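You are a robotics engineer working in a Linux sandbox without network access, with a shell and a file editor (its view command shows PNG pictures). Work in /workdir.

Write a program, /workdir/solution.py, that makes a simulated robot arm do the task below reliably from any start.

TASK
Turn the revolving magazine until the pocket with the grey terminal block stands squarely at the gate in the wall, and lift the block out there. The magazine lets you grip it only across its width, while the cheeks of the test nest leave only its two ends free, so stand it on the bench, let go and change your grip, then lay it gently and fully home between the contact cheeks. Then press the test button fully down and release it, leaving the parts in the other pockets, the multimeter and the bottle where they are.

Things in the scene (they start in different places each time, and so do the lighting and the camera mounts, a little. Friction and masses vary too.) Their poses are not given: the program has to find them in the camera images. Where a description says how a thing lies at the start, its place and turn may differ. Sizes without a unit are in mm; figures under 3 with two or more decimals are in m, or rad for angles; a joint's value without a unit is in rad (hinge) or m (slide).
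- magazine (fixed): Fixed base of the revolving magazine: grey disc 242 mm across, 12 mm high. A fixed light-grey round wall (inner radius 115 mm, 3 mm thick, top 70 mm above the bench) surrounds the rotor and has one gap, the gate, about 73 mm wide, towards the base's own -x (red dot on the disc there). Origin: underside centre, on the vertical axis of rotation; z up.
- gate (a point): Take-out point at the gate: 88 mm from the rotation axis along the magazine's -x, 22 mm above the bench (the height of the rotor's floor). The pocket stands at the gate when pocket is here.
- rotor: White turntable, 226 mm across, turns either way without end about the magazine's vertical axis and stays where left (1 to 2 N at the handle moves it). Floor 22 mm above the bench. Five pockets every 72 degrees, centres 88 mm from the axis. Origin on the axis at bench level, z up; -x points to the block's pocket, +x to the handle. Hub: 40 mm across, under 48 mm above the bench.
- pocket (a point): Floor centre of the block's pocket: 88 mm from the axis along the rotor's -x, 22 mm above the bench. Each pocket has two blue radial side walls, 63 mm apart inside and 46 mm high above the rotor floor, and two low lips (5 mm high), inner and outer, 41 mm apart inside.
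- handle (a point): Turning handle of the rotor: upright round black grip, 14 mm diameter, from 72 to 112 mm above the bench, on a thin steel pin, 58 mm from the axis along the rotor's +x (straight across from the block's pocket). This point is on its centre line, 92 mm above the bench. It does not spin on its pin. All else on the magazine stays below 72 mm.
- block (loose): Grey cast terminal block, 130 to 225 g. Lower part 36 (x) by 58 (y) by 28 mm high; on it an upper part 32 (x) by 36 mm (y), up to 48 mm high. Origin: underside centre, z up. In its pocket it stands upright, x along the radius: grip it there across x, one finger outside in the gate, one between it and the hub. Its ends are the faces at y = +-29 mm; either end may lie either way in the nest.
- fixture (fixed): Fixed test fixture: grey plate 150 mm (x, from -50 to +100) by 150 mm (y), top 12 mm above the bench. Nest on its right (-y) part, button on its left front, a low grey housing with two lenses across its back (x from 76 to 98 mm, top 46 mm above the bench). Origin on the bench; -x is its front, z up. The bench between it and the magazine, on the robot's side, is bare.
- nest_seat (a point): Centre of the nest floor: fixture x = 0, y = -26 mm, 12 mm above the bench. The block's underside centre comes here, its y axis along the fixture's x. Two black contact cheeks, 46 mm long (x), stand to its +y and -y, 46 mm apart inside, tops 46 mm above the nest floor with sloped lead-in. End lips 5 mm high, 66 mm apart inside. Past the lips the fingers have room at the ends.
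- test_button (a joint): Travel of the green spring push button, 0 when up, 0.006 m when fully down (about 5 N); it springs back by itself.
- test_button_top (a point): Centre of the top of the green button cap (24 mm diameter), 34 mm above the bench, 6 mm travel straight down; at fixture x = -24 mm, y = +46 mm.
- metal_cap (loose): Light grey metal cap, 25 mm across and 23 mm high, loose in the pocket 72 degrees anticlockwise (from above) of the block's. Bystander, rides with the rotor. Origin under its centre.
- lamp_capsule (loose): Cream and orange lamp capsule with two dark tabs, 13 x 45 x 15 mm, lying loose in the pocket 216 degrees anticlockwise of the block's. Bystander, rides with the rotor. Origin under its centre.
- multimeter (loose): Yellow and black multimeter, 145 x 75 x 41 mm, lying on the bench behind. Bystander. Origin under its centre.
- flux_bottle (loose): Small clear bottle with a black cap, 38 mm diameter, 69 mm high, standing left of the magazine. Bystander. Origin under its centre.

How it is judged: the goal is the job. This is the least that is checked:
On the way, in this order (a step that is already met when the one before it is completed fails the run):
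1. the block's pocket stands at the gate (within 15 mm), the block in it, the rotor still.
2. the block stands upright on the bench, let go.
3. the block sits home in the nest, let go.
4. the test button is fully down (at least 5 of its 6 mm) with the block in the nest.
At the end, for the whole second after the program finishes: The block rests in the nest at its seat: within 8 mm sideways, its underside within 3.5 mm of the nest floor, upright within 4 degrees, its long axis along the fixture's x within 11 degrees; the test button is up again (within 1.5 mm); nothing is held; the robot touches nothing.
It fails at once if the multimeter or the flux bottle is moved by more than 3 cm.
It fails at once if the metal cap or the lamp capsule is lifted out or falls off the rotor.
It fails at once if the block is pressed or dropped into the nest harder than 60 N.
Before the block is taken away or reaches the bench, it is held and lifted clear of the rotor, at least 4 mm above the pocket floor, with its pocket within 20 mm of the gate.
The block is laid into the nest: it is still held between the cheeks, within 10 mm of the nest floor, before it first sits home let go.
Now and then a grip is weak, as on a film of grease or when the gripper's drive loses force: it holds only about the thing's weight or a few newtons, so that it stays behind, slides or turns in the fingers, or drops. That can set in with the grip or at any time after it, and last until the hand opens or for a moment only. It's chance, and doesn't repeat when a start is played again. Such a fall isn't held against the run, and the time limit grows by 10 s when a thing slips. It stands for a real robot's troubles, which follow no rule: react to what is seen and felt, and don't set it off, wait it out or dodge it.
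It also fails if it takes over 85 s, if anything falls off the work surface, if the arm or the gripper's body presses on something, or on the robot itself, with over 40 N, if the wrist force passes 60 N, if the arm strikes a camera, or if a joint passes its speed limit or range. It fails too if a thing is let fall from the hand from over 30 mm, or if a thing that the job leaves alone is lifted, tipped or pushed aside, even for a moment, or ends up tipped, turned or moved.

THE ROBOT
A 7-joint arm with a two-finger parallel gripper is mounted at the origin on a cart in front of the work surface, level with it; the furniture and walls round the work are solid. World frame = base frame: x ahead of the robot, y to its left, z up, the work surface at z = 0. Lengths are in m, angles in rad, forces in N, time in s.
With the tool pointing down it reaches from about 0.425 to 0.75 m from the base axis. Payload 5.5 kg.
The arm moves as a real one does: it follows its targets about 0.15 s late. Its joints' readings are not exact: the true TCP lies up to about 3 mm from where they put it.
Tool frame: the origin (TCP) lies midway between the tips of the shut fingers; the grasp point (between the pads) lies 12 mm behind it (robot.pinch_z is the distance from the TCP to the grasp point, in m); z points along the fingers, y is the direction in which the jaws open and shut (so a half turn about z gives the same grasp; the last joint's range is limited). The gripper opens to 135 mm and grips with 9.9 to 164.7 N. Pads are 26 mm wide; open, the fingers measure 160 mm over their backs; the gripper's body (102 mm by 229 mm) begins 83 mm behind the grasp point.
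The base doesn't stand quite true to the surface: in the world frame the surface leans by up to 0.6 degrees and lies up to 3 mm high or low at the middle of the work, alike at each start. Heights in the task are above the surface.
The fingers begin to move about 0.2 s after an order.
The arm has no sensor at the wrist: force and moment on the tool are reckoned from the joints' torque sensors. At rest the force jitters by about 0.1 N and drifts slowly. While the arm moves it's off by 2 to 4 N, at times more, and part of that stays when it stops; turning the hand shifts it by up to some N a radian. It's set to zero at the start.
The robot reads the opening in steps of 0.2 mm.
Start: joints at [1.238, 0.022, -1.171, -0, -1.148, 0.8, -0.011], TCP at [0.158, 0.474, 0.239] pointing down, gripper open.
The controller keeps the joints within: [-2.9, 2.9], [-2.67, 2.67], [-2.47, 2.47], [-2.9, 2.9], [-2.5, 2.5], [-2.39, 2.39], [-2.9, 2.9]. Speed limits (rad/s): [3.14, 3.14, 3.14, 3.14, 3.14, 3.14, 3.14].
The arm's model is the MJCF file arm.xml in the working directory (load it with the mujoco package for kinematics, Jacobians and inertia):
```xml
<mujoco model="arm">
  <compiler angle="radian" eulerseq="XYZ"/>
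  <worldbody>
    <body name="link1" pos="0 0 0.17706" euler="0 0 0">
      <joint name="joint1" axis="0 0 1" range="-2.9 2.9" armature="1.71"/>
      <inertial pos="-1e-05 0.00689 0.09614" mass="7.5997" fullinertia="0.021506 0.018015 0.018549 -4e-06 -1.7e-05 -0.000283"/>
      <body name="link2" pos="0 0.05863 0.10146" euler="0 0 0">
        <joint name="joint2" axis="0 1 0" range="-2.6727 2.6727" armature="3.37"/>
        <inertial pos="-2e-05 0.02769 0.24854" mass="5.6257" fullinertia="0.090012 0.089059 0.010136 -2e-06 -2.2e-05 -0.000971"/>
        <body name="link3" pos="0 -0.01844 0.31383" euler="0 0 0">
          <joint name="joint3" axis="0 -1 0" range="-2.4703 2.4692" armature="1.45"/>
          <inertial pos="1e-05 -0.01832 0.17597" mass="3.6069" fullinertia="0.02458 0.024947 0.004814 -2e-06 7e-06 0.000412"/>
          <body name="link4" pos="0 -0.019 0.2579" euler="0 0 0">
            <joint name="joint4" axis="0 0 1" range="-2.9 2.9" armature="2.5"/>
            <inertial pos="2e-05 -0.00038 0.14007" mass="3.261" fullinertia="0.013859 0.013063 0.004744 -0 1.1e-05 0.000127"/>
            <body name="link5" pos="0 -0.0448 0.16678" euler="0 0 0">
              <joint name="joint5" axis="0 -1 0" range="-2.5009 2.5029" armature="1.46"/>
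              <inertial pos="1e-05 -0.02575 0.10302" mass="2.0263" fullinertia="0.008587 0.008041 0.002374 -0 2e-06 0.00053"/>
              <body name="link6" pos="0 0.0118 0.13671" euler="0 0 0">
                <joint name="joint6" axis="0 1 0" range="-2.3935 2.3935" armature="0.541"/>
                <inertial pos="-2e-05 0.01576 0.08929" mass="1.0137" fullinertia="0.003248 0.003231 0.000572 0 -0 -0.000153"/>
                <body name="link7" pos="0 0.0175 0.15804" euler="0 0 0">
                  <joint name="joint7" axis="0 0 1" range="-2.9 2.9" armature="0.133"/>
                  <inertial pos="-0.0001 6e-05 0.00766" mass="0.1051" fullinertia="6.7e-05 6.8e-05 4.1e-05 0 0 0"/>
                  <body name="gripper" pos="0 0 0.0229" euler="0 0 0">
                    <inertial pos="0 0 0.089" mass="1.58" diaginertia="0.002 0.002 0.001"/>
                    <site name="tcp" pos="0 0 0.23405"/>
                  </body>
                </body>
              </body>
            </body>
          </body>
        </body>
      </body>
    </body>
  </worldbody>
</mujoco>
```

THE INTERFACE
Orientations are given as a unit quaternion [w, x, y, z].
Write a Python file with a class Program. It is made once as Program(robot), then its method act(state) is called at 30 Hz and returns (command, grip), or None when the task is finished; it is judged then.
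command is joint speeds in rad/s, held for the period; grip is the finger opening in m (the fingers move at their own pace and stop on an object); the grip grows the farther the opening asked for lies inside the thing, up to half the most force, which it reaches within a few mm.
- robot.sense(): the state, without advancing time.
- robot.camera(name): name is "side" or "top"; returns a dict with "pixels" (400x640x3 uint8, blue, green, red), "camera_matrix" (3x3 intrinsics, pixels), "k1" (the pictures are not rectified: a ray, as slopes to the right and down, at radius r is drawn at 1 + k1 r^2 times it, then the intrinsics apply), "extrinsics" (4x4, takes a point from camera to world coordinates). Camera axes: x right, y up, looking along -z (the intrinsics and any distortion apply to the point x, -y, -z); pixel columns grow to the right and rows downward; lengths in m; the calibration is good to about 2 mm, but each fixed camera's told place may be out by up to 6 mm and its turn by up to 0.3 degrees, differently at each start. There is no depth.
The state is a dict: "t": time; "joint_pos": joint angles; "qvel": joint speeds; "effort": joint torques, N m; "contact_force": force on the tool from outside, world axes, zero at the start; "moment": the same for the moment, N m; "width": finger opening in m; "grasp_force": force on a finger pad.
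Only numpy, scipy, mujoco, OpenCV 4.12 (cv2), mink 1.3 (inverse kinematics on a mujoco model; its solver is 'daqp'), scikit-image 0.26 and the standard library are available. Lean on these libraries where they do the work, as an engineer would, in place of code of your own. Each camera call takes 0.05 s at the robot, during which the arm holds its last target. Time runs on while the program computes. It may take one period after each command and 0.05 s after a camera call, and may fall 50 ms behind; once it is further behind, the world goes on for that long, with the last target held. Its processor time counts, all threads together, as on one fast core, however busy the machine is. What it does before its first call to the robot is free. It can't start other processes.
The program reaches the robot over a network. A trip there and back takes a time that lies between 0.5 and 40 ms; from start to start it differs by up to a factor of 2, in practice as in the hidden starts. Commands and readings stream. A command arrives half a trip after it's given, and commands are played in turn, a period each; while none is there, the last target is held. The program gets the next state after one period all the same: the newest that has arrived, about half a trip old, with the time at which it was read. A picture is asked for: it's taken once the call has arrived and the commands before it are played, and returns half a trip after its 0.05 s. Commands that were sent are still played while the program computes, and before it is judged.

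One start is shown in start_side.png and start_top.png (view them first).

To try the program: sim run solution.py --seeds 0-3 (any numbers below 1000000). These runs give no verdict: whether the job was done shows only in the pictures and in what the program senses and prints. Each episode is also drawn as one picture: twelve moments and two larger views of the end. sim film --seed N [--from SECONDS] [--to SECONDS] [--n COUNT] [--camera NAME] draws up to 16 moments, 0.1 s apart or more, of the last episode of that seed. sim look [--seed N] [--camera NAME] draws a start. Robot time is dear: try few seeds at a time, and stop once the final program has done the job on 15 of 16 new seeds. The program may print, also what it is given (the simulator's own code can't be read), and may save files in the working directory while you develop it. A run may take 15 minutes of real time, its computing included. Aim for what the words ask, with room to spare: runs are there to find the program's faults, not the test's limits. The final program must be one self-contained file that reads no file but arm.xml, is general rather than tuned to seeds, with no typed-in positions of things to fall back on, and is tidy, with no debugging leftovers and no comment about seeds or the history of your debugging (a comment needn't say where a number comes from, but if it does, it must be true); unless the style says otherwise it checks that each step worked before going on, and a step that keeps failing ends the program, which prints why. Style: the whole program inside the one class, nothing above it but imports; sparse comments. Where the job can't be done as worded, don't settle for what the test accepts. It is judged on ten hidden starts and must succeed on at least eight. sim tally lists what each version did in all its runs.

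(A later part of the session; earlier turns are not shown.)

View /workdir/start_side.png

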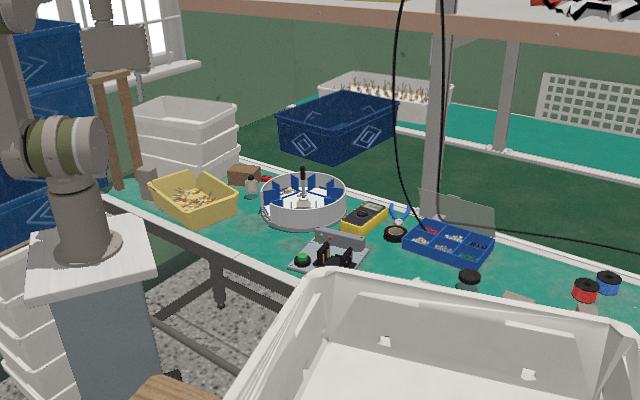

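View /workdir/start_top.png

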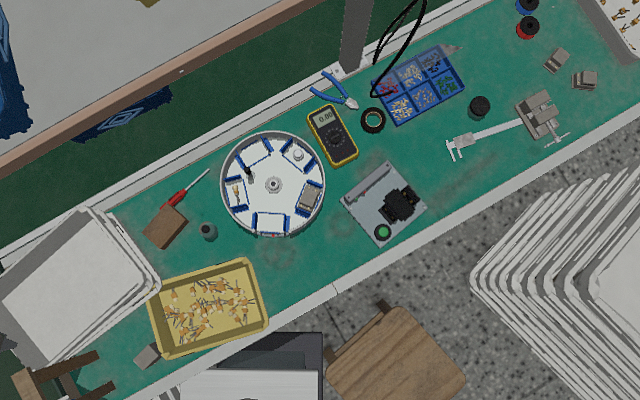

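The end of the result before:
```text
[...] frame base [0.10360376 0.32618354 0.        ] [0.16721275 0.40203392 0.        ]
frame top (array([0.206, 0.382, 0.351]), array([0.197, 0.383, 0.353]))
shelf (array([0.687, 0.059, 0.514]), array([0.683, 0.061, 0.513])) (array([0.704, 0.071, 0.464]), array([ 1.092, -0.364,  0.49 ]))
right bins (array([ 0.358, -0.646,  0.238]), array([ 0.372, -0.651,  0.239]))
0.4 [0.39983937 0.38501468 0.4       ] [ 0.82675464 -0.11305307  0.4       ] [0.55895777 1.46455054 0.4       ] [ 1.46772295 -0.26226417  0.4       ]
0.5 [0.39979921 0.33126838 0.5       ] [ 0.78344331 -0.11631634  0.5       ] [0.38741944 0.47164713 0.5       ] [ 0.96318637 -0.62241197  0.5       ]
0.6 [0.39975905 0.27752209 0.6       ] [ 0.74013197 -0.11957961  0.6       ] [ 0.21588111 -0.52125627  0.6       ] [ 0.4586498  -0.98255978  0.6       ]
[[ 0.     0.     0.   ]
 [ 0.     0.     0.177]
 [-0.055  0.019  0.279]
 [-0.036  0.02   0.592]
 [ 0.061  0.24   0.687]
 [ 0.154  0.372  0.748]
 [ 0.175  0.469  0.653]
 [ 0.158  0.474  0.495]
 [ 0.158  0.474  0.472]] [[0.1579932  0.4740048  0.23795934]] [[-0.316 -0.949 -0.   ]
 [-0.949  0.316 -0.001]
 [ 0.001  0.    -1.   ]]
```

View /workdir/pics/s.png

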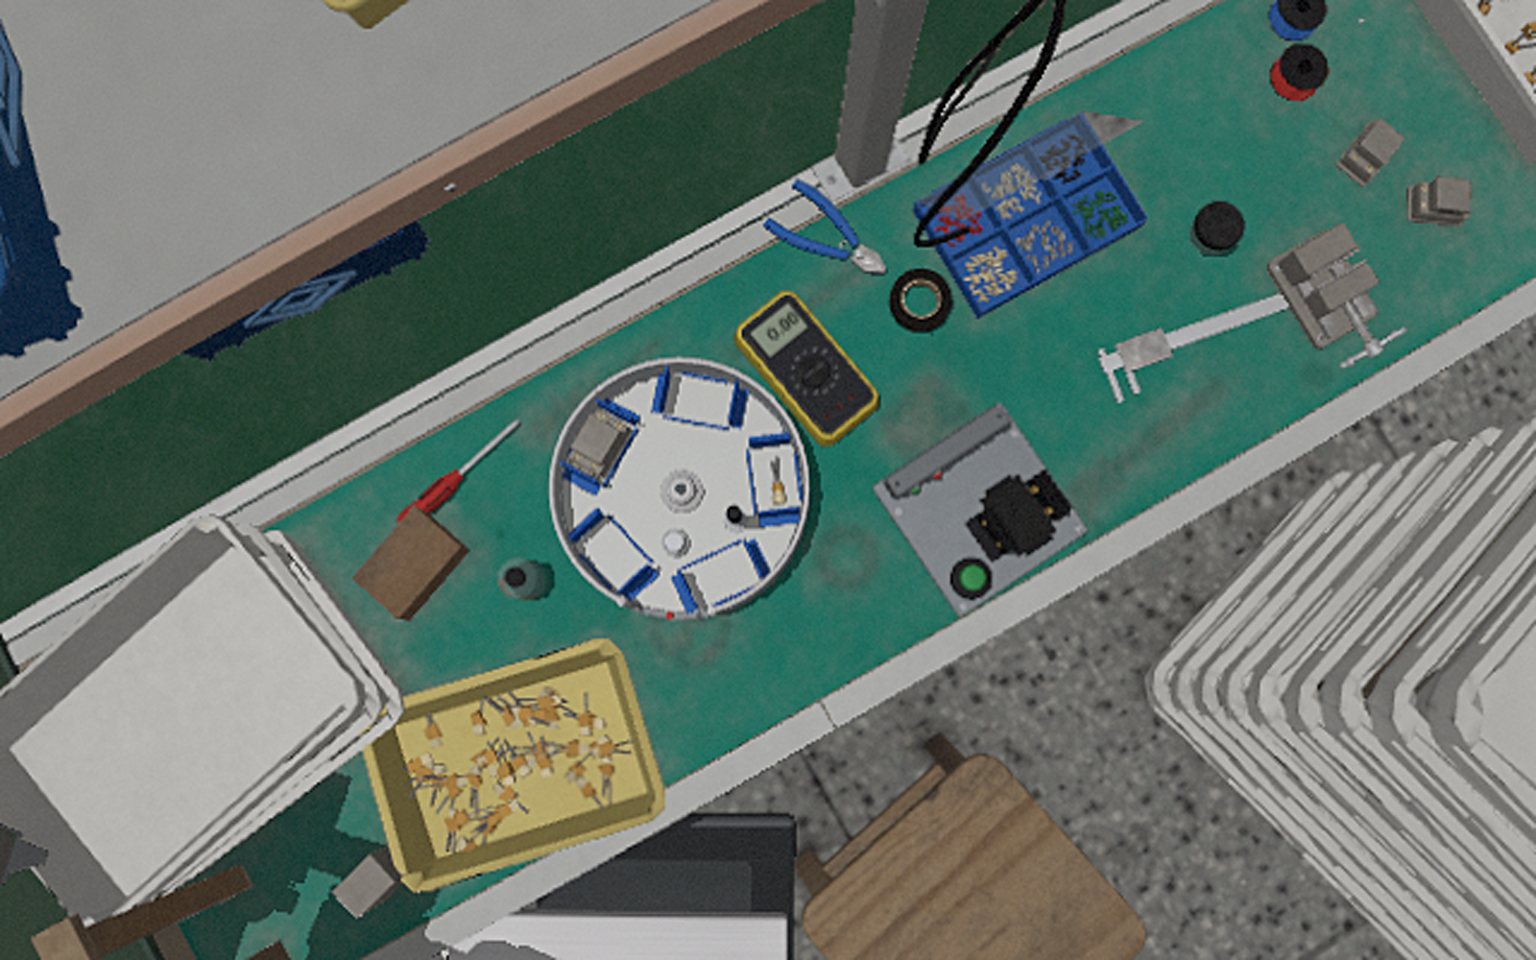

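```bash
cd /workdir; cat > t1.py <<'E'
import numpy as np, pickle, mujoco, mink
from scipy.spatial.transform import Rotation as Rot
class Program:
    DT=1/30
    def __init__(s, robot):
        s.r=robot
        s.m=mujoco.MjModel.from_xml_path('arm.xml'); s.d=mujoco.MjData(s.m)
        s.cfg=mink.Configuration(s.m)
        s.task=mink.FrameTask('tcp','site',1.0,0.5)
        s.post=mink.PostureTask(s.m,cost=np.array([1,1,1,10,1,1,.1])*1e-3)
        s.lim=[mink.ConfigurationLimit(s.m,min_distance_from_limits=.05),mink.VelocityLimit(s.m,{f'joint{i}':2.4 for i in range(1,8)})]
        s.st=robot.sense(); s.cfg.update(s.st['joint_pos']); s.post.set_target(s.st['joint_pos'])
        s.grip=.135; s.g=s.run(); s.log=[]; s.pics=[]
        p,R=s.fk(s.cfg.q); s.p=np.r_[p,np.arctan2(R[1,1],R[0,1]),0]
    def fk(s,q):
        s.d.qpos[:]=q; mujoco.mj_kinematics(s.m,s.d); return s.d.site_xpos[0].copy(),s.d.site_xmat[0].reshape(3,3).copy()
    def step(s,p):
        s.p=p
        R=Rot.from_euler('z',p[3]-np.pi/2)*Rot.from_euler('y',np.pi+p[4])
        s.task.set_target(mink.SE3.from_rotation_and_translation(mink.SO3.from_matrix(R.as_matrix()),p[:3]))
        v=mink.solve_ik(s.cfg,[s.task,s.post],s.DT,'daqp',damping=1e-4,limits=s.lim)
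        s.cfg.integrate_inplace(v,s.DT); return v
    def move(s,p,T):
        a=s.p.copy();p=np.array(p,float);n=int(T*30)
        for i in range(1,n+1):
            u=i/n; yield s.step(a+(p-a)*u**3*(10-15*u+6*u*u))
    def wait(s,T):
        for i in range(int(T*30)): yield s.step(s.p)
    def snap(s):
        yield from s.wait(.5)
        s.pics.append(dict(top=s.r.camera('top'),side=s.r.camera('side'),st=s.st,p=s.p))
        print(s.st['t'],s.p,s.fk(s.st['joint_pos'])[0]-s.p[:3],s.st['joint_pos'].round(2),s.st['contact_force'].round(1))
    def run(s):
        print(s.p)
        yield from s.snap()
        yield from s.move([*s.p[:2],.40,s.p[3],0],1)
        a0=np.arctan2(s.p[1],s.p[0]);y0=s.p[3]
        for i in range(1,61):
            u=i/60;u=u**3*(10-15*u+6*u*u);a=a0+u*(-.4-a0);r=.5-.04*u
            yield s.step(np.array([r*np.cos(a),r*np.sin(a),.4,y0+a-a0,0]))
        y=s.p[3]
        yield from s.move([.43,-.18,.12,y,0],1.5); yield from s.snap()
        s.grip=.04
        yield from s.move([.47,-.20,.12,y,-.7],1.5); yield from s.snap()
        s.grip=0
        yield from s.wait(.5); yield from s.snap()
        yield from s.move([.30,-.12,.15,y,0],1.5); yield from s.snap()
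        yield from s.move([.42,-.17,.10,y,0],1); yield from s.move([.42,-.17,.012,y,0],1); yield from s.snap()
        f0=s.st['contact_force'][2]
        while s.st['contact_force'][2]-f0<8 and s.p[2]>-.008:
            yield s.step(s.p-[0,0,.008/30,0,0])
        yield from s.snap()
        yield from s.move([.42,-.17,.05,y,0],1)
        s.grip=.1
        yield from s.wait(1); yield from s.snap()
    def act(s,st):
        s.st=st
        s.log.append(np.r_[st['t'],s.p[:3],s.fk(st['joint_pos'])[0],st['contact_force'],st['width'],st['grasp_force'],s.grip])
        v=next(s.g,None)
        if v is None:
            pickle.dump((s.pics,np.array(s.log)),open('t1.pkl','wb')); return None
        return v,s.grip
E
sim run t1.py --seeds 0
```

```text
seed 0: stopped at 6.70 s: the arm or the gripper's body pressed on something with over 40 N (arm upper on crate_stack_c3) (6.7 s)
  peaks (forces smoothed over 0.04 s; joint_speed as a share of its limit): {'wrist_N': 9.68, 'joint_speed': 0.49}
  printed:
    [0.15799547 0.4740078  0.23796404 2.81981437 0.        ]
    0.5 [0.15799547 0.4740078  0.23796404 2.81981437 0.        ] [-4.75381906e-07 -6.16624029e-06 -5.22111888e-06] [ 1.24  0.02 -1.17  0.   -1.15  0.8  -0.01] [-0.  -0.1  0. ]
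    5.6 [ 0.43       -0.18        0.12        1.17075505  0.        ] [ 0.00058004 -0.00047481  0.0016763 ] [-0.41 -0.09 -1.52  0.   -1.14  0.57 -0.01] [  4.  -10.4  -0.4]
seed 0 drawn, picture: /workdir/pics/film_15_0.png
1 run
```

View /workdir/pics/film_15_0.png

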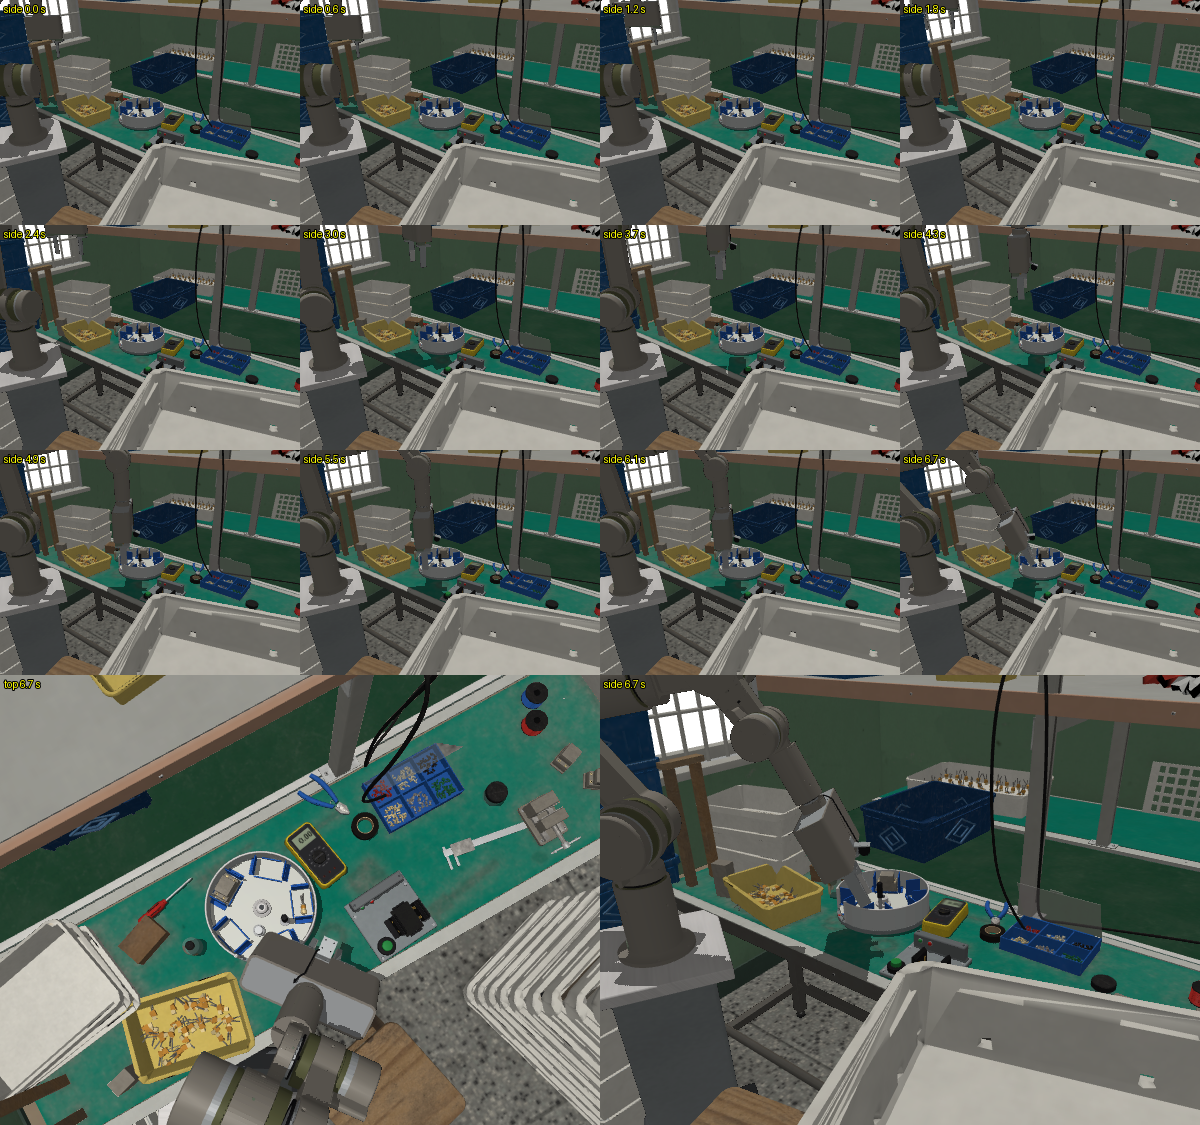

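```bash
cd /workdir; python - <<'E'
import numpy as np,t1
class R:
    def sense(s): return dict(joint_pos=np.array([ 1.238, 0.022, -1.171, -0, -1.148, 0.8, -0.011]),t=0,contact_force=np.zeros(3),width=0,grasp_force=0)
    def camera(s,n): return None
r=R();p=t1.Program(r)
for i in range(200):
    p.act(r.sense())
    if i>90 and i%6==0: print(i/30,p.cfg.q.round(2),p.p.round(2))
E
python - <<'E'
s=open('/workdir/t1.py').read()
s=s.replace("s.cfg=mink","s.m.jnt_range[1,0]=-0.03\n        s.cfg=mink")
s=s.replace("s.post.set_target(s.st['joint_pos'])","s.post.set_target(s.st['joint_pos']+[0,.2,0,0,0,0,0])")
a=s.index("        s.grip=.04");b=s.index("        f0=")
s=s[:a]+'''        yield from s.move([.43,-.18,.12,y-np.pi/2,0],1.2); yield from s.snap()
        yield from s.move([.50,-.21,.12,y,-.2],1.2); yield from s.snap()
        s.grip=0
        yield from s.move([.33,-.14,.15,y,0],1.5); yield from s.snap()
        yield from s.move([.42,-.17,.10,y,0],1); yield from s.move([.42,-.17,.012,y,0],1); yield from s.snap()
'''+s[b:]
open('/workdir/t1.py','w').write(s)
E
python - <<'E'
import numpy as np,t1
class R:
    def sense(s): return dict(joint_pos=np.array([ 1.238, 0.022, -1.171, -0, -1.148, 0.8, -0.011]),t=0,contact_force=np.zeros(3),width=0,grasp_force=0)
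    def camera(s,n): return None
r=R();p=t1.Program(r)
for i in range(480):
    p.act(r.sense())
    if i>90 and i%15==0: print(i/30,p.cfg.q.round(2),p.p.round(2),(p.fk(p.cfg.q)[0]-p.p[:3]).round(4))
E
```

```text
[0.15796818 0.47443201 0.23874852 2.81979632 0.        ]
0 [0.15796818 0.47443201 0.23874852 2.81979632 0.        ] [0. 0. 0.] [ 1.24  0.02 -1.17  0.   -1.15  0.8  -0.01] [0. 0. 0.]
3.2 [-0.38  0.05 -0.8  -0.   -1.14  1.15 -0.01] [ 0.43 -0.17  0.4   1.2   0.  ]
3.4 [-0.41  0.05 -0.8  -0.   -1.14  1.14 -0.01] [ 0.42 -0.18  0.4   1.17  0.  ]
3.6 [-0.41  0.05 -0.81 -0.   -1.15  1.14 -0.01] [ 0.42 -0.18  0.4   1.17  0.  ]
3.8 [-0.41  0.02 -0.87 -0.   -1.16  1.09 -0.01] [ 0.42 -0.18  0.38  1.17  0.  ]
4.0 [-0.41 -0.02 -1.02 -0.   -1.18  0.97 -0.01] [ 0.43 -0.18  0.33  1.17  0.  ]
4.2 [-0.41 -0.07 -1.2  -0.   -1.19  0.83 -0.01] [ 0.43 -0.18  0.27  1.17  0.  ]
4.4 [-0.41 -0.09 -1.36 -0.   -1.18  0.7  -0.01] [ 0.43 -0.18  0.2   1.17  0.  ]
4.6 [-0.41 -0.09 -1.47 -0.   -1.16  0.61 -0.01] [ 0.43 -0.18  0.15  1.17  0.  ]
4.8 [-0.41 -0.09 -1.51 -0.   -1.15  0.57 -0.01] [ 0.43 -0.18  0.12  1.17  0.  ]
5.0 [-0.41 -0.09 -1.52 -0.   -1.14  0.57 -0.01] [ 0.43 -0.18  0.12  1.17  0.  ]
5.2 [-0.41 -0.09 -1.52 -0.   -1.14  0.57 -0.01] [ 0.43 -0.18  0.12  1.17  0.  ]
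5.4 [-0.41 -0.09 -1.52 -0.   -1.14  0.57 -0.01] [ 0.43 -0.18  0.12  1.17  0.  ]
0 [ 0.43       -0.18        0.12        1.17041698  0.        ] [-0.27203182  0.65443201  0.11874852] [ 1.24  0.02 -1.17  0.   -1.15  0.8  -0.01] [0. 0. 0.]
5.6 [-0.41 -0.09 -1.52  0.   -1.15  0.56 -0.01] [ 0.43 -0.18  0.12  1.17 -0.  ]
5.8 [-0.41 -0.15 -1.58  0.   -1.15  0.51 -0.01] [ 0.43 -0.18  0.12  1.17 -0.05]
6.0 [-0.41 -0.28 -1.7   0.   -1.15  0.4  -0.01] [ 0.44 -0.18  0.12  1.17 -0.17]
6.2 [-0.42 -0.47 -1.88  0.01 -1.15  0.24 -0.02] [ 0.45 -0.19  0.12  1.17 -0.34]
6.4 [-0.43 -0.67 -2.07  0.01 -1.16  0.08 -0.03] [ 0.46 -0.19  0.12  1.17 -0.5 ]
6.6 [-0.44 -0.83 -2.22  0.02 -1.17 -0.04 -0.04] [ 0.47 -0.2   0.12  1.17 -0.63]
[0.15796818 0.47443201 0.23874852 2.81979632 0.        ]
0 [0.15796818 0.47443201 0.23874852 2.81979632 0.        ] [0. 0. 0.] [ 1.24  0.02 -1.17  0.   -1.15  0.8  -0.01] [0. 0. 0.]
3.5 [-0.41  0.06 -0.79 -0.   -1.17  1.13 -0.01] [ 0.42 -0.18  0.4   1.17  0.  ] [ 0.  0. -0.]
4.0 [-0.41  0.02 -0.95 -0.   -1.29  0.88 -0.01] [ 0.43 -0.18  0.33  1.17  0.  ] [-0.0001  0.      0.0001]
4.5 [-0.41  0.02 -1.27 -0.   -1.47  0.38 -0.01] [ 0.43 -0.18  0.17  1.17  0.  ] [-0.0001  0.      0.    ]
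5.0 [-0.41  0.02 -1.38 -0.   -1.44  0.31 -0.01] [ 0.43 -0.18  0.12  1.17  0.  ] [0. 0. 0.]
0 [ 0.43       -0.18        0.12        1.17041698  0.        ] [-0.27203182  0.65443201  0.11874852] [ 1.24  0.02 -1.17  0.   -1.15  0.8  -0.01] [0. 0. 0.]
5.5 [-0.41  0.02 -1.38 -0.   -1.44  0.31 -0.01] [ 0.43 -0.18  0.12  1.17  0.  ] [0. 0. 0.]
6.0 [-0.41  0.02 -1.38  0.   -1.44  0.31  0.61] [ 0.43 -0.18  0.12  0.55  0.  ] [-0. -0.  0.]
6.5 [-0.41  0.02 -1.38  0.   -1.44  0.31  1.53] [ 0.43 -0.18  0.12 -0.37  0.  ] [ 0. -0.  0.]
7.0 [-0.41  0.02 -1.38 -0.   -1.44  0.31  1.56] [ 0.43 -0.18  0.12 -0.4   0.  ] [0. 0. 0.]
0 [ 0.43       -0.18        0.12       -0.40037934  0.        ] [-0.27203182  0.65443201  0.11874852] [ 1.24  0.02 -1.17  0.   -1.15  0.8  -0.01] [0. 0. 0.]
7.5 [-0.38  0.03 -1.37 -0.03 -1.4   0.33  1.38] [ 0.44 -0.18  0.12 -0.19 -0.03] [-0. -0.  0.]
8.0 [-0.36  0.02 -1.39 -0.05 -1.45  0.12  0.31] [ 0.49 -0.2   0.12  0.9  -0.17] [ 0.     -0.0001  0.    ]
8.5 [-0.41  0.02 -1.39  0.   -1.48  0.05 -0.01] [ 0.5  -0.21  0.12  1.17 -0.2 ] [0. 0. 0.]
0 [ 0.5        -0.21        0.12        1.17041698 -0.2       ] [-0.34203182  0.68443201  0.11874852] [ 1.24  0.02 -1.17  0.   -1.15  0.8  -0.01] [0. 0. 0.]
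9.0 [-0.41  0.02 -1.39  0.   -1.48  0.05 -0.01] [ 0.5  -0.21  0.12  1.17 -0.2 ] [ 0. -0.  0.]
9.5 [-0.41  0.02 -1.35  0.   -1.77 -0.12 -0.01] [ 0.44 -0.19  0.13  1.17 -0.13] [ 0. -0.  0.]
10.0 [-0.42  0.02 -1.32  0.   -2.19 -0.41 -0.02] [ 0.35 -0.15  0.15  1.17 -0.02] [ 0.0001 -0.      0.    ]
10.5 [-0.42  0.02 -1.33 -0.   -2.26 -0.47 -0.02] [ 0.33 -0.14  0.15  1.17  0.  ] [ 0. -0.  0.]
0 [ 0.33       -0.14        0.15        1.17041698  0.        ] [-0.17203182  0.61443201  0.08874852] [ 1.24  0.02 -1.17  0.   -1.15  0.8  -0.01] [0. 0. 0.]
11.0 [-0.42  0.02 -1.33 -0.   -2.25 -0.45 -0.02] [ 0.33 -0.14  0.15  1.17  0.  ] [0. 0. 0.]
11.5 [-0.4   0.15 -1.25 -0.   -2.03 -0.29 -0.  ] [ 0.4  -0.16  0.11  1.17  0.  ] [-0.  0. -0.]
12.0 [-0.4   0.18 -1.25 -0.   -1.88 -0.16  0.  ] [ 0.42 -0.17  0.1   1.17  0.  ] [0. 0. 0.]
12.5 [-0.4   0.16 -1.42 -0.   -1.73 -0.16  0.  ] [ 0.42 -0.17  0.04  1.17  0.  ] [-0.  0.  0.]
13.0 [-0.4   0.14 -1.49 -0.   -1.62 -0.11  0.  ] [ 0.42 -0.17  0.01  1.17  0.  ] [0. 0. 0.]
0 [ 0.42       -0.17        0.012       1.17041698  0.        ] [-0.26203182  0.64443201  0.22674852] [ 1.24  0.02 -1.17  0.   -1.15  0.8  -0.01] [0. 0. 0.]
13.5 [-0.4   0.11 -1.52 -0.   -1.55 -0.05  0.  ] [ 0.42 -0.17  0.01  1.17  0.  ] [0. 0. 0.]
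14.0 [-0.4   0.09 -1.56 -0.   -1.49  0.01  0.  ] [ 0.42 -0.17  0.01  1.17  0.  ] [0. 0. 0.]
14.5 [-0.4   0.07 -1.59 -0.   -1.43  0.05  0.  ] [ 0.42 -0.17  0.    1.17  0.  ] [0. 0. 0.]
15.0 [-0.4   0.06 -1.61 -0.   -1.38  0.09  0.  ] [ 0.42 -0.17 -0.    1.17  0.  ] [0. 0. 0.]
15.5 [-0.4   0.05 -1.64 -0.   -1.34  0.12  0.  ] [ 0.42 -0.17 -0.01  1.17  0.  ] [0. 0. 0.]
```

```bash
cd /workdir; sed -i 's/jnt_range\[1,0\]=-0.03/jnt_range[1,0]=-0.3/; s/+\[0,.2,0,0,0,0,0\]//; s/\[1,1,1,10,1,1,.1\]/[.1,.1,.1,10,5,.1,.1]/' t1.py; sim run t1.py --seeds 0; python - <<'E'
import pickle,cv2,numpy as np
P,L=pickle.load(open('t1.pkl','rb'))
T=[cv2.resize(p['top']['pixels'][100:400,180:480],None,fx=1.7,fy=1.7,interpolation=cv2.INTER_CUBIC) for p in P[1:7]]
cv2.imwrite('pics/a.png',np.vstack([np.hstack(T[:3]),np.hstack(T[3:])]))
T=[cv2.resize(p['side']['pixels'][90:290,160:360],None,fx=2.6,fy=2.6,interpolation=cv2.INTER_CUBIC) for p in [P[i] for i in (1,2,3,4,6,7)]]
cv2.imwrite('pics/b.png',np.vstack([np.hstack(T[:3]),np.hstack(T[3:])]))
np.set_printoptions(suppress=True,linewidth=200,precision=4)
print(L[L[:,0]>L[-1,0]-5.5][::2])
E
```

View /workdir/pics/a.png

View /workdir/pics/b.png

```text
seed 0: ran (20.48 s)
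  peaks (forces smoothed over 0.04 s; joint_speed as a share of its limit): {'wrist_N': 55.97, 'joint_speed': 0.75}
  printed:
    [0.15799547 0.4740078  0.23796404 2.81981437 0.        ]
    0.5 [0.15799547 0.4740078  0.23796404 2.81981437 0.        ] [-4.78832001e-07 -6.21943583e-06 -5.30749312e-06] [ 1.24  0.02 -1.17  0.   -1.15  0.8  -0.01] [-0.  -0.1  0. ]
    5.6 [ 0.43       -0.18        0.12        1.17075505  0.        ] [ 1.50143758e-04 -2.68584154e-04 -1.33155135e-05] [-0.41 -0.09 -1.52  0.   -1.14  0.57 -0.01] [  4.4 -10.4  -0.7]
    7.4 [ 0.43       -0.18        0.12       -0.40004127  0.        ] [2.97580139e-05 5.66398928e-05 7.95973653e-05] [-0.41 -0.09 -1.52  0.   -1.15  0.56  1.56] [ -5.4 -14.3  -1.5]
    9.2083 [ 0.5        -0.21        0.12        1.17075505 -0.2       ] [ 0.00073922 -0.00047281  0.00070948] [-0.41 -0.11 -1.55  0.   -1.14  0.35 -0.01] [ 4.6 -9.9  0.9]
    11.3083 [ 0.33       -0.14        0.15        1.17075505  0.        ] [0.00069304 0.00075669 0.00073944] [-0.42 -0.25 -1.54  0.   -1.64  0.21 -0.02] [ 4.3 -9.2 -1.3]
    13.9083 [ 0.42       -0.17        0.012       1.17075505  0.        ] [-0.00150362  0.0005912  -0.0015403 ] [-0.4  -0.05 -1.71 -0.   -1.14  0.34  0.  ] [ 4.  -9.6 -0.4]
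    16.475 [ 0.42       -0.17       -0.00373333  1.17075505  0.        ] [ 0.00054596 -0.00027512  0.00165816] [-0.4  -0.03 -1.72 -0.   -1.15  0.31  0.  ] [ 1.2 -8.  31.3]
    19.0833 [ 0.42       -0.17        0.05        1.17075505  0.        ] [-0.00195513 -0.00959827  0.00296771] [-0.4  -0.09 -1.66 -0.02 -1.15  0.42  0.  ] [-17.8 -61.2   4.5]
seed 0 drawn, picture: /workdir/pics/film_16_0.png
1 run
[[13.6083  0.42   -0.17   ...  0.0005  0.      0.    ]
 [13.675   0.42   -0.17   ...  0.0005  0.      0.    ]
 [13.7417  0.42   -0.17   ...  0.0005  0.      0.    ]
 ...
 [18.95    0.42   -0.17   ...  0.0994 24.1036  0.1   ]
 [19.0167  0.42   -0.17   ...  0.0994 24.1017  0.1   ]
 [19.0833  0.42   -0.17   ...  0.0994 24.0991  0.1   ]]
```

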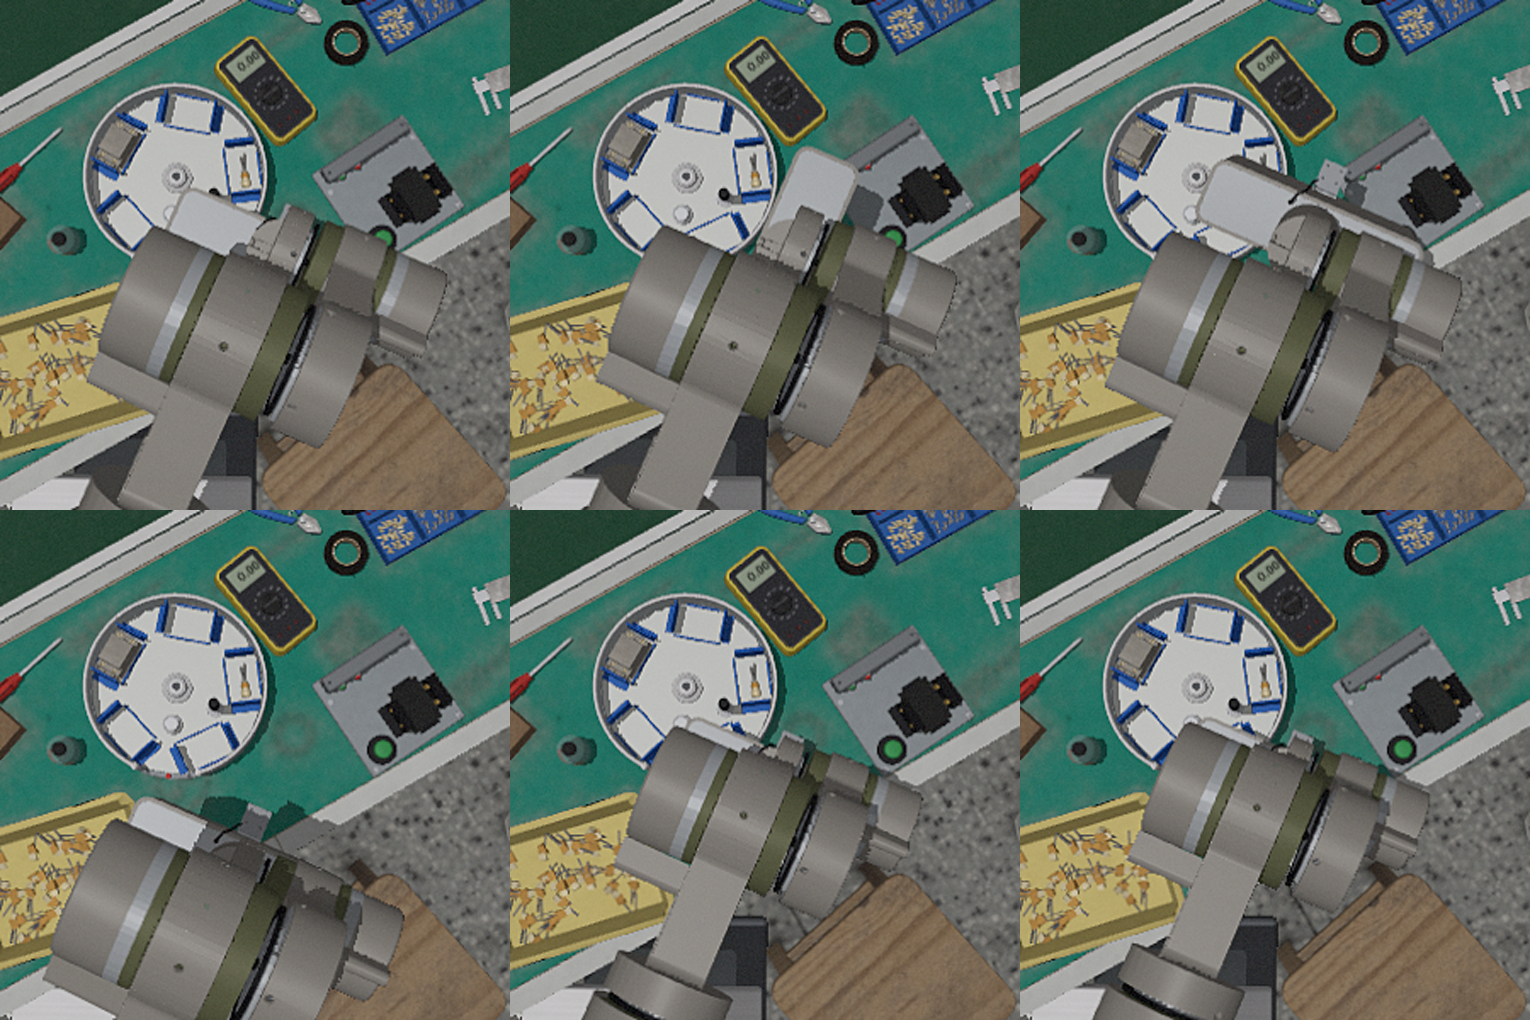

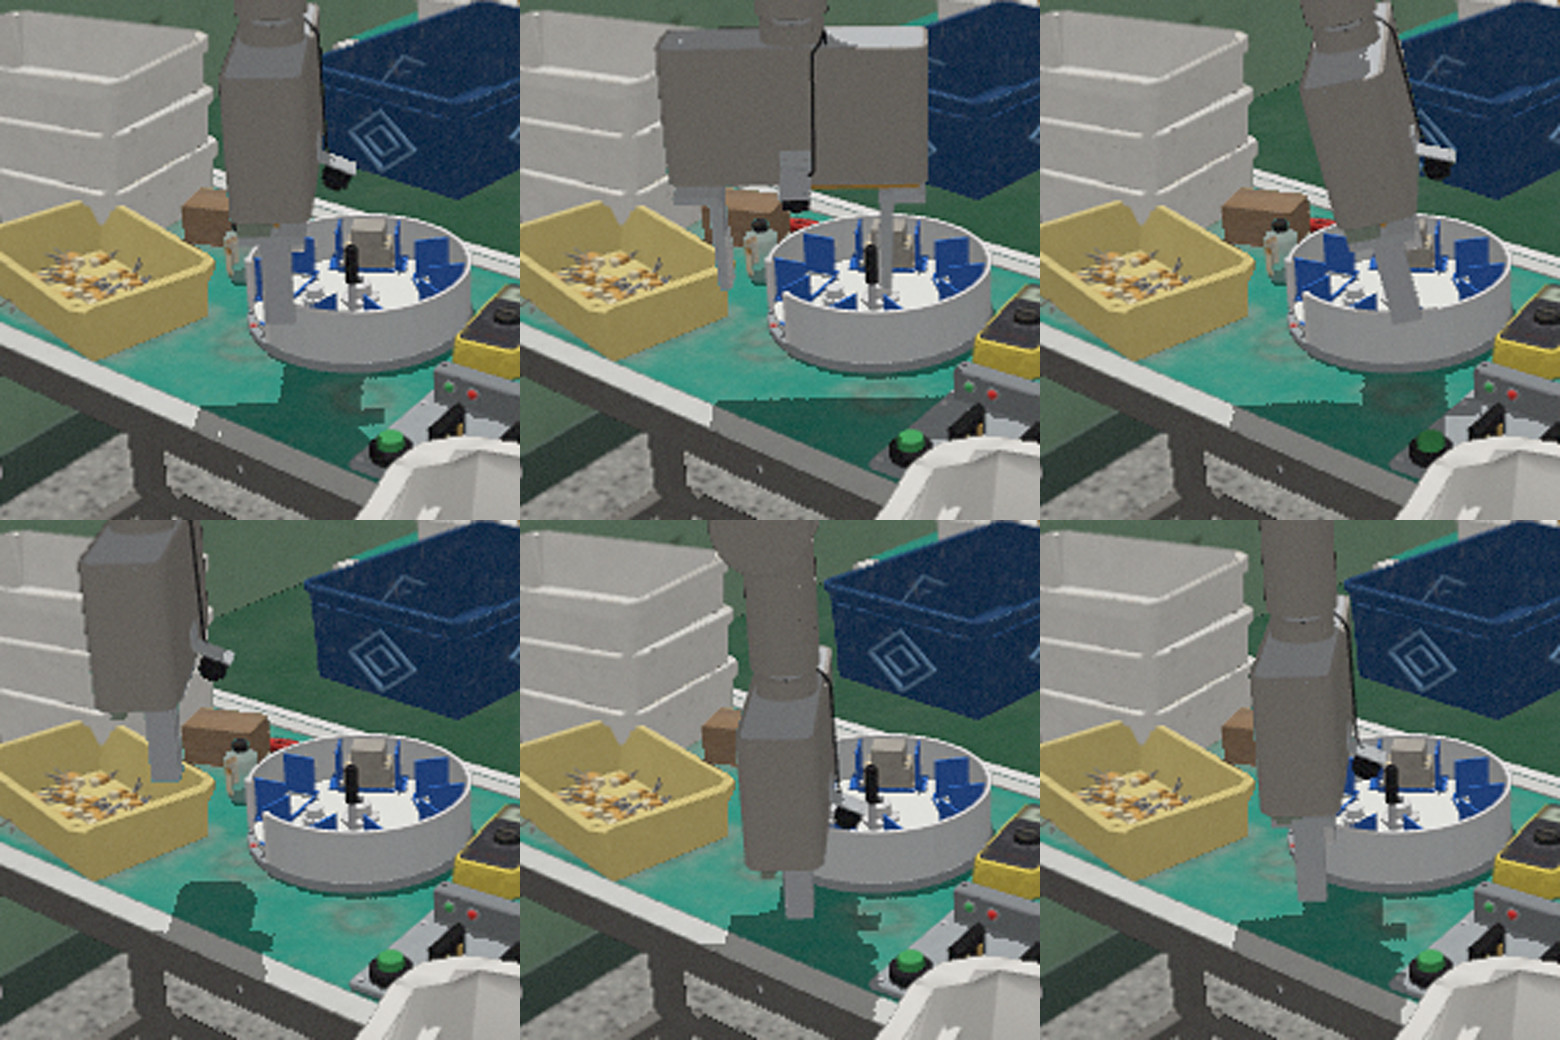

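```bash
cd /workdir; python - <<'E'
import pickle,cv2,numpy as np,sys
P,L=pickle.load(open('t1.pkl','rb'))
for r in L[L[:,0]>12.4][::2]:
    print('%.2f'%r[0],'cmd z %.1f'%(r[3]*1e3),'err',((r[4:7]-r[1:4])*1e3).round(1),'F',r[7:10].round(1),'w %.1f %.1f %.0f'%(r[10]*1e3,r[11],r[12]*1e3))
for r in L[(L[:,0]>9.1)&(L[:,0]<11.5)][::3]:
    print('%.2f'%r[0],'cmd z %.1f'%(r[3]*1e3),'err',((r[4:7]-r[1:4])*1e3).round(1),'F',r[7:10].round(1),'w %.1f %.1f %.0f'%(r[10]*1e3,r[11],r[12]*1e3))
E
```

```text
12.41 cmd z 100.0 err [-2.7 -0.9  3.8] F [ 3.9 -8.6 -0.9] w 0.5 0.0 0
12.47 cmd z 99.8 err [-0.8 -0.9  2.5] F [ 4.8 -8.6 -0.5] w 0.5 0.0 0
12.54 cmd z 98.3 err [ 0.  -0.7  3.1] F [ 5.3 -8.1 -0.4] w 0.5 0.0 0
12.61 cmd z 94.9 err [ 0.5 -1.   6. ] F [ 5.  -8.2 -0.4] w 0.5 0.0 0
12.68 cmd z 89.3 err [ 1.8 -1.5 11.3] F [ 5.  -8.3 -0.6] w 0.5 0.0 0
12.74 cmd z 81.5 err [ 1.9 -1.3 17.1] F [ 6.3 -8.1  1.3] w 0.5 0.0 0
12.81 cmd z 72.1 err [-0.  -0.3 20.8] F [ 6.1 -6.9  0.1] w 0.5 0.0 0
12.88 cmd z 61.5 err [ 0.1 -0.2 23.1] F [ 6.  -9.5  0.5] w 0.5 0.0 0
12.94 cmd z 50.5 err [ 0.5 -0.3 24.3] F [  6.  -10.5   0.2] w 0.5 0.0 0
13.01 cmd z 39.9 err [ 0.5 -0.2 24.2] F [ 7.  -9.9  0.5] w 0.5 0.0 0
13.07 cmd z 30.5 err [ 0.4 -0.2 22.8] F [ 7.1 -9.1  0.5] w 0.5 0.0 0
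13.14 cmd z 22.7 err [ 0.3 -0.2 20. ] F [  5.8 -10.1  -0.6] w 0.5 0.0 0
13.21 cmd z 17.1 err [ 0.3 -0.2 16.3] F [  5.6 -10.1  -1. ] w 0.5 0.0 0
13.28 cmd z 13.7 err [ 0.3 -0.1 11.9] F [  4.7 -11.5  -2.1] w 0.5 0.0 0
13.34 cmd z 12.2 err [ 0.5 -0.2  7.6] F [  2.7 -10.6  -1.2] w 0.5 0.0 0
13.41 cmd z 12.0 err [ 1.4 -0.6  4.1] F [ 2.5 -9.7 -0.9] w 0.5 0.0 0
13.47 cmd z 12.0 err [ 2.9 -1.2  2.3] F [ 3.  -9.7 -0.8] w 0.5 0.0 0
13.54 cmd z 12.0 err [ 2.7 -1.2  1.2] F [ 2.9 -8.9 -0.4] w 0.5 0.0 0
13.61 cmd z 12.0 err [ 1.4 -0.6  0.4] F [ 3.2 -9.6 -0.3] w 0.5 0.0 0
13.68 cmd z 12.0 err [ 0.4 -0.2 -0.2] F [  3.3 -10.3  -0.8] w 0.5 0.0 0
13.74 cmd z 12.0 err [-0.3  0.1 -0.7] F [  4.2 -10.4  -1. ] w 0.5 0.0 0
13.81 cmd z 12.0 err [-0.8  0.3 -1.1] F [  4.2 -10.1  -0.8] w 0.5 0.0 0
13.88 cmd z 12.0 err [-1.3  0.5 -1.4] F [ 4.1 -9.6 -0.5] w 0.5 0.0 0
14.04 cmd z 11.7 err [-1.5  0.6 -1.1] F [ 3.5 -9.2 -0.6] w 0.5 0.0 0
14.11 cmd z 11.2 err [-0.8  0.3 -0.1] F [ 3.4 -9.3 -0.4] w 0.5 0.0 0
14.18 cmd z 10.7 err [-0.3  0.1  0.6] F [ 3.5 -9.2 -0.4] w 0.5 0.0 0
14.24 cmd z 10.1 err [-0.1 -0.   1. ] F [ 3.3 -9.3 -0.3] w 0.5 0.0 0
14.31 cmd z 9.6 err [ 0.1 -0.1  1.2] F [ 3.2 -9.2 -0.4] w 0.5 0.0 0
14.38 cmd z 9.1 err [ 0.4 -0.2  1.5] F [ 3.3 -9.3 -0.4] w 0.5 0.0 0
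14.44 cmd z 8.5 err [ 0.6 -0.3  1.7] F [ 3.5 -9.6 -0.4] w 0.5 0.0 0
14.51 cmd z 8.0 err [ 0.9 -0.4  1.9] F [ 3.4 -9.7 -0.1] w 0.5 0.0 0
14.57 cmd z 7.5 err [ 1.2 -0.5  2.2] F [ 3.3 -9.8 -0.3] w 0.5 0.0 0
14.64 cmd z 6.9 err [ 1.4 -0.6  2.4] F [  3.4 -10.1  -0.8] w 0.5 0.0 0
14.71 cmd z 6.4 err [ 1.7 -0.8  2.7] F [ 3.3 -9.7 -0.9] w 0.5 0.0 0
14.78 cmd z 5.9 err [ 2.  -0.9  2.9] F [ 3.6 -9.6 -1. ] w 0.5 0.0 0
14.84 cmd z 5.3 err [ 2.3 -1.   3.1] F [ 3.6 -9.8 -0.7] w 0.5 0.0 0
14.91 cmd z 4.8 err [ 2.6 -1.1  3.4] F [  3.8 -10.   -0.9] w 0.5 0.0 0
14.97 cmd z 4.3 err [ 2.8 -1.2  3.6] F [ 3.8 -9.7 -0.9] w 0.5 0.0 0
15.04 cmd z 3.7 err [ 2.9 -1.2  3.6] F [ 3.7 -9.9 -0.6] w 0.5 0.0 0
15.11 cmd z 3.2 err [ 2.3 -1.   3.2] F [  3.5 -10.1  -0.2] w 0.5 0.0 0
15.18 cmd z 2.7 err [ 1.8 -0.8  2.7] F [  3.1 -10.4  -0.2] w 0.5 0.0 0
15.24 cmd z 2.1 err [ 1.4 -0.6  2.4] F [  3.6 -10.3   0. ] w 0.5 0.0 0
15.31 cmd z 1.6 err [ 1.1 -0.5  2.1] F [  3.9 -10.8  -0.1] w 0.5 0.0 0
15.38 cmd z 1.1 err [ 0.9 -0.4  2. ] F [  3.7 -10.9  -0.4] w 0.5 0.0 0
15.44 cmd z 0.5 err [ 0.8 -0.4  1.9] F [  3.5 -10.8  -0.6] w 0.5 0.0 0
15.51 cmd z -0.0 err [ 0.7 -0.3  1.8] F [  3.3 -10.8  -0.5] w 0.5 0.0 0
15.57 cmd z -0.5 err [ 0.7 -0.3  1.7] F [  3.7 -11.3  -0.5] w 0.5 0.0 0
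15.64 cmd z -1.1 err [ 0.6 -0.3  1.7] F [  4.5 -10.8  -0.9] w 0.5 0.0 0
15.71 cmd z -1.6 err [ 0.6 -0.3  1.7] F [  4.9 -10.4  -0.5] w 0.5 0.0 0
15.78 cmd z -2.1 err [ 0.6 -0.3  1.7] F [  4.7 -10.3  -1. ] w 0.5 0.0 0
15.84 cmd z -2.7 err [ 0.6 -0.3  1.7] F [  4.3 -10.4  -0.9] w 0.5 0.0 0
15.91 cmd z -3.2 err [ 0.6 -0.3  1.6] F [ 4.  -9.8 -0.8] w 0.5 0.0 0
15.97 cmd z -3.7 err [ 0.6 -0.3  1.7] F [ 2.3 -8.5 10.3] w 0.5 5.7 0
16.04 cmd z -3.7 err [ 0.6 -0.3  1.7] F [ 1.7 -8.6 17.3] w 0.5 9.1 0
16.11 cmd z -3.7 err [ 0.6 -0.3  1.7] F [ 1.4 -8.3 21.3] w 0.5 11.1 0
16.18 cmd z -3.7 err [ 0.6 -0.3  1.7] F [ 1.2 -8.1 25.6] w 0.5 13.3 0
16.24 cmd z -3.7 err [ 0.5 -0.3  1.7] F [ 1.2 -8.2 28.3] w 0.5 14.5 0
16.31 cmd z -3.7 err [ 0.5 -0.3  1.7] F [ 1.1 -8.2 29.3] w 0.5 15.1 0
16.38 cmd z -3.7 err [ 0.5 -0.3  1.7] F [ 1.1 -8.2 30.2] w 0.5 15.5 0
16.44 cmd z -3.7 err [ 0.5 -0.3  1.7] F [ 1.1 -8.2 31. ] w 0.5 15.9 0
16.62 cmd z -3.7 err [ 0.6 -0.3  1.6] F [ 1.3 -8.1 32.3] w 0.5 16.6 0
16.68 cmd z -3.3 err [ 0.5 -0.3  1.2] F [ 1.3 -8.1 32.3] w 0.5 16.6 0
16.75 cmd z -1.8 err [ 0.5 -0.3 -0.3] F [ 2.1 -8.4 32. ] w 0.5 16.4 0
16.82 cmd z 0.9 err [ 0.5 -0.3 -3. ] F [ 4.2 -9.3 30.5] w 0.5 15.7 0
16.88 cmd z 5.0 err [ 0.5 -0.3 -7.1] F [  7.8 -10.9  28.3] w 0.5 14.5 0
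16.95 cmd z 10.3 err [  0.2  -0.1 -12.3] F [  6.1 -10.8   1.3] w 0.5 1.5 0
17.02 cmd z 16.5 err [ -1.3   0.5 -17.7] F [  5.  -10.2  -2.9] w 0.5 0.0 0
17.08 cmd z 23.1 err [ -2.7   1.1 -19.9] F [ 4.2 -8.5 -0.4] w 0.5 0.0 0
17.15 cmd z 29.8 err [ -2.3   0.9 -19.3] F [ 4.2 -9.2 -1. ] w 0.5 0.0 0
17.22 cmd z 35.9 err [ -1.2   0.5 -17.5] F [ 4.6 -9.2 -1.3] w 0.5 0.0 0
17.28 cmd z 41.2 err [ -0.4   0.1 -15. ] F [  5.7 -10.1  -1.6] w 0.5 0.0 0
17.35 cmd z 45.3 err [  0.1  -0.1 -12.1] F [  5.4 -10.6  -1.1] w 0.5 0.0 0
17.42 cmd z 48.1 err [ 0.4 -0.2 -9. ] F [  5.4 -11.5  -1.5] w 0.5 0.0 0
17.48 cmd z 49.5 err [ 0.3 -0.2 -5.8] F [  4.4 -12.9  -1.8] w 0.5 0.0 0
17.55 cmd z 50.0 err [-0.3  0.1 -3.2] F [  4.3 -12.7  -2.8] w 0.5 0.0 0
17.62 cmd z 50.0 err [-1.2  0.5 -1.4] F [  3.8 -12.4  -3.8] w 0.5 0.0 100
17.68 cmd z 50.0 err [-2.   0.8 -0.6] F [  2.8 -12.   -4.3] w 0.5 0.0 100
17.75 cmd z 50.0 err [-1.2  0.5  0.1] F [  3.  -11.2  -3.7] w 0.5 0.0 100
17.82 cmd z 50.0 err [-0.2  0.1  0.6] F [  3.1 -10.7  -3.3] w 2.8 0.0 100
17.88 cmd z 50.0 err [ 0.4 -0.2  1. ] F [  3.2 -10.5  -3.7] w 12.9 0.0 100
17.95 cmd z 50.0 err [ 0.8 -0.4  1.3] F [  3.6 -10.5  -3.3] w 25.6 0.0 100
18.02 cmd z 50.0 err [ 1.2 -0.5  1.6] F [  3.9 -10.6  -3. ] w 38.8 0.0 100
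18.08 cmd z 50.0 err [ 1.5 -0.7  1.7] F [  4.2 -10.3  -2.7] w 52.3 0.0 100
18.15 cmd z 50.0 err [ 1.7 -0.8  1.9] F [  4.3 -10.3  -2.8] w 65.7 0.0 100
18.22 cmd z 50.0 err [ 1.9 -0.9  2. ] F [  3.  -13.1  -3.1] w 79.2 4.5 100
18.28 cmd z 50.0 err [-0.5 -6.3  2.5] F [-13.9 -54.6   8.4] w 92.0 20.1 100
18.35 cmd z 50.0 err [-1.6 -8.8  2.8] F [-17.1 -61.7   8.4] w 97.7 23.8 100
18.42 cmd z 50.0 err [-1.9 -9.4  2.9] F [-17.9 -61.2   7.1] w 98.9 24.1 100
18.48 cmd z 50.0 err [-1.9 -9.5  2.9] F [-18.  -61.7   6.6] w 99.2 24.3 100
18.55 cmd z 50.0 err [-1.9 -9.6  2.9] F [-17.8 -61.4   6.3] w 99.4 24.2 100
18.62 cmd z 50.0 err [-2.  -9.6  2.9] F [-17.9 -61.3   5.9] w 99.4 24.2 100
18.68 cmd z 50.0 err [-2.  -9.6  3. ] F [-17.9 -61.1   5.5] w 99.4 24.1 100
18.75 cmd z 50.0 err [-2.  -9.6  3. ] F [-17.9 -61.2   5.1] w 99.4 24.1 100
18.82 cmd z 50.0 err [-2.  -9.6  3. ] F [-17.9 -61.1   4.9] w 99.4 24.1 100
18.88 cmd z 50.0 err [-2.  -9.6  3. ] F [-17.8 -61.2   4.8] w 99.4 24.1 100
18.95 cmd z 50.0 err [-2.  -9.6  3. ] F [-17.8 -61.2   4.6] w 99.4 24.1 100
19.02 cmd z 50.0 err [-2.  -9.6  3. ] F [-17.8 -61.2   4.5] w 99.4 24.1 100
19.08 cmd z 50.0 err [-2.  -9.6  3. ] F [-17.8 -61.2   4.5] w 99.4 24.1 100
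9.11 cmd z 120.0 err [ 1.1 -0.4  0.7] F [ 4.5 -9.9  0.5] w 134.9 0.0 135
9.21 cmd z 120.0 err [ 0.7 -0.5  0.7] F [ 4.6 -9.9  0.9] w 134.9 0.0 135
9.41 cmd z 120.1 err [ 0.9 -0.6  0.6] F [ 4.8 -9.7  1. ] w 134.9 0.0 0
9.51 cmd z 120.6 err [ 3.3 -1.6  0.2] F [ 5.4 -9.9  0.5] w 134.9 0.0 0
9.61 cmd z 121.7 err [ 8.3 -3.6 -0.6] F [  5.  -10.5   0.8] w 122.5 0.0 0
9.71 cmd z 123.7 err [15.7 -6.7 -1.2] F [  5.1 -11.6   0.4] w 103.3 0.0 0
9.81 cmd z 126.3 err [22.4 -9.4 -2. ] F [  6.8 -11.9   1.7] w 83.1 0.0 0
9.91 cmd z 129.5 err [ 26.  -10.8  -3.3] F [  5.9 -10.9   3. ] w 63.0 0.0 0
10.01 cmd z 133.1 err [ 29.2 -12.   -4.1] F [  4.  -11.4   0. ] w 42.7 0.0 0
10.11 cmd z 136.9 err [ 31.5 -12.8  -4.3] F [ 5.1 -7.9  2.1] w 22.6 0.0 0
10.21 cmd z 140.5 err [ 27.7 -11.   -5.9] F [  5.2 -10.3   0.2] w 4.5 0.0 0
10.31 cmd z 143.7 err [21.2 -8.1 -9. ] F [  5.6 -10.3  -0.1] w 0.6 0.0 0
10.41 cmd z 146.3 err [17.2 -6.3 -8.4] F [ 5.3 -8.7 -0.3] w 0.5 0.0 0
10.51 cmd z 148.3 err [11.8 -3.9 -7.2] F [ 4.6 -7.6 -0.7] w 0.5 0.0 0
10.61 cmd z 149.4 err [ 5.7 -1.3 -5.9] F [ 5.6 -9.  -0. ] w 0.5 0.0 0
10.71 cmd z 149.9 err [ 0.   1.2 -4.7] F [ 5.5 -9.4  0.4] w 0.5 0.0 0
10.81 cmd z 150.0 err [-2.6  2.2 -3.1] F [ 4.9 -9.1  0.6] w 0.5 0.0 0
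10.91 cmd z 150.0 err [-1.7  1.8 -1.4] F [ 5.3 -8.8  0.5] w 0.5 0.0 0
11.01 cmd z 150.0 err [-0.7  1.4 -0.4] F [ 5.4 -8.8 -0.6] w 0.5 0.0 0
11.11 cmd z 150.0 err [-0.   1.1  0.2] F [ 4.8 -9.2 -0.8] w 0.5 0.0 0
11.21 cmd z 150.0 err [0.4 0.9 0.6] F [ 4.7 -9.1 -1.1] w 0.5 0.0 0
11.31 cmd z 150.0 err [0.7 0.8 0.7] F [ 4.3 -9.2 -1.3] w 0.5 0.0 0
```

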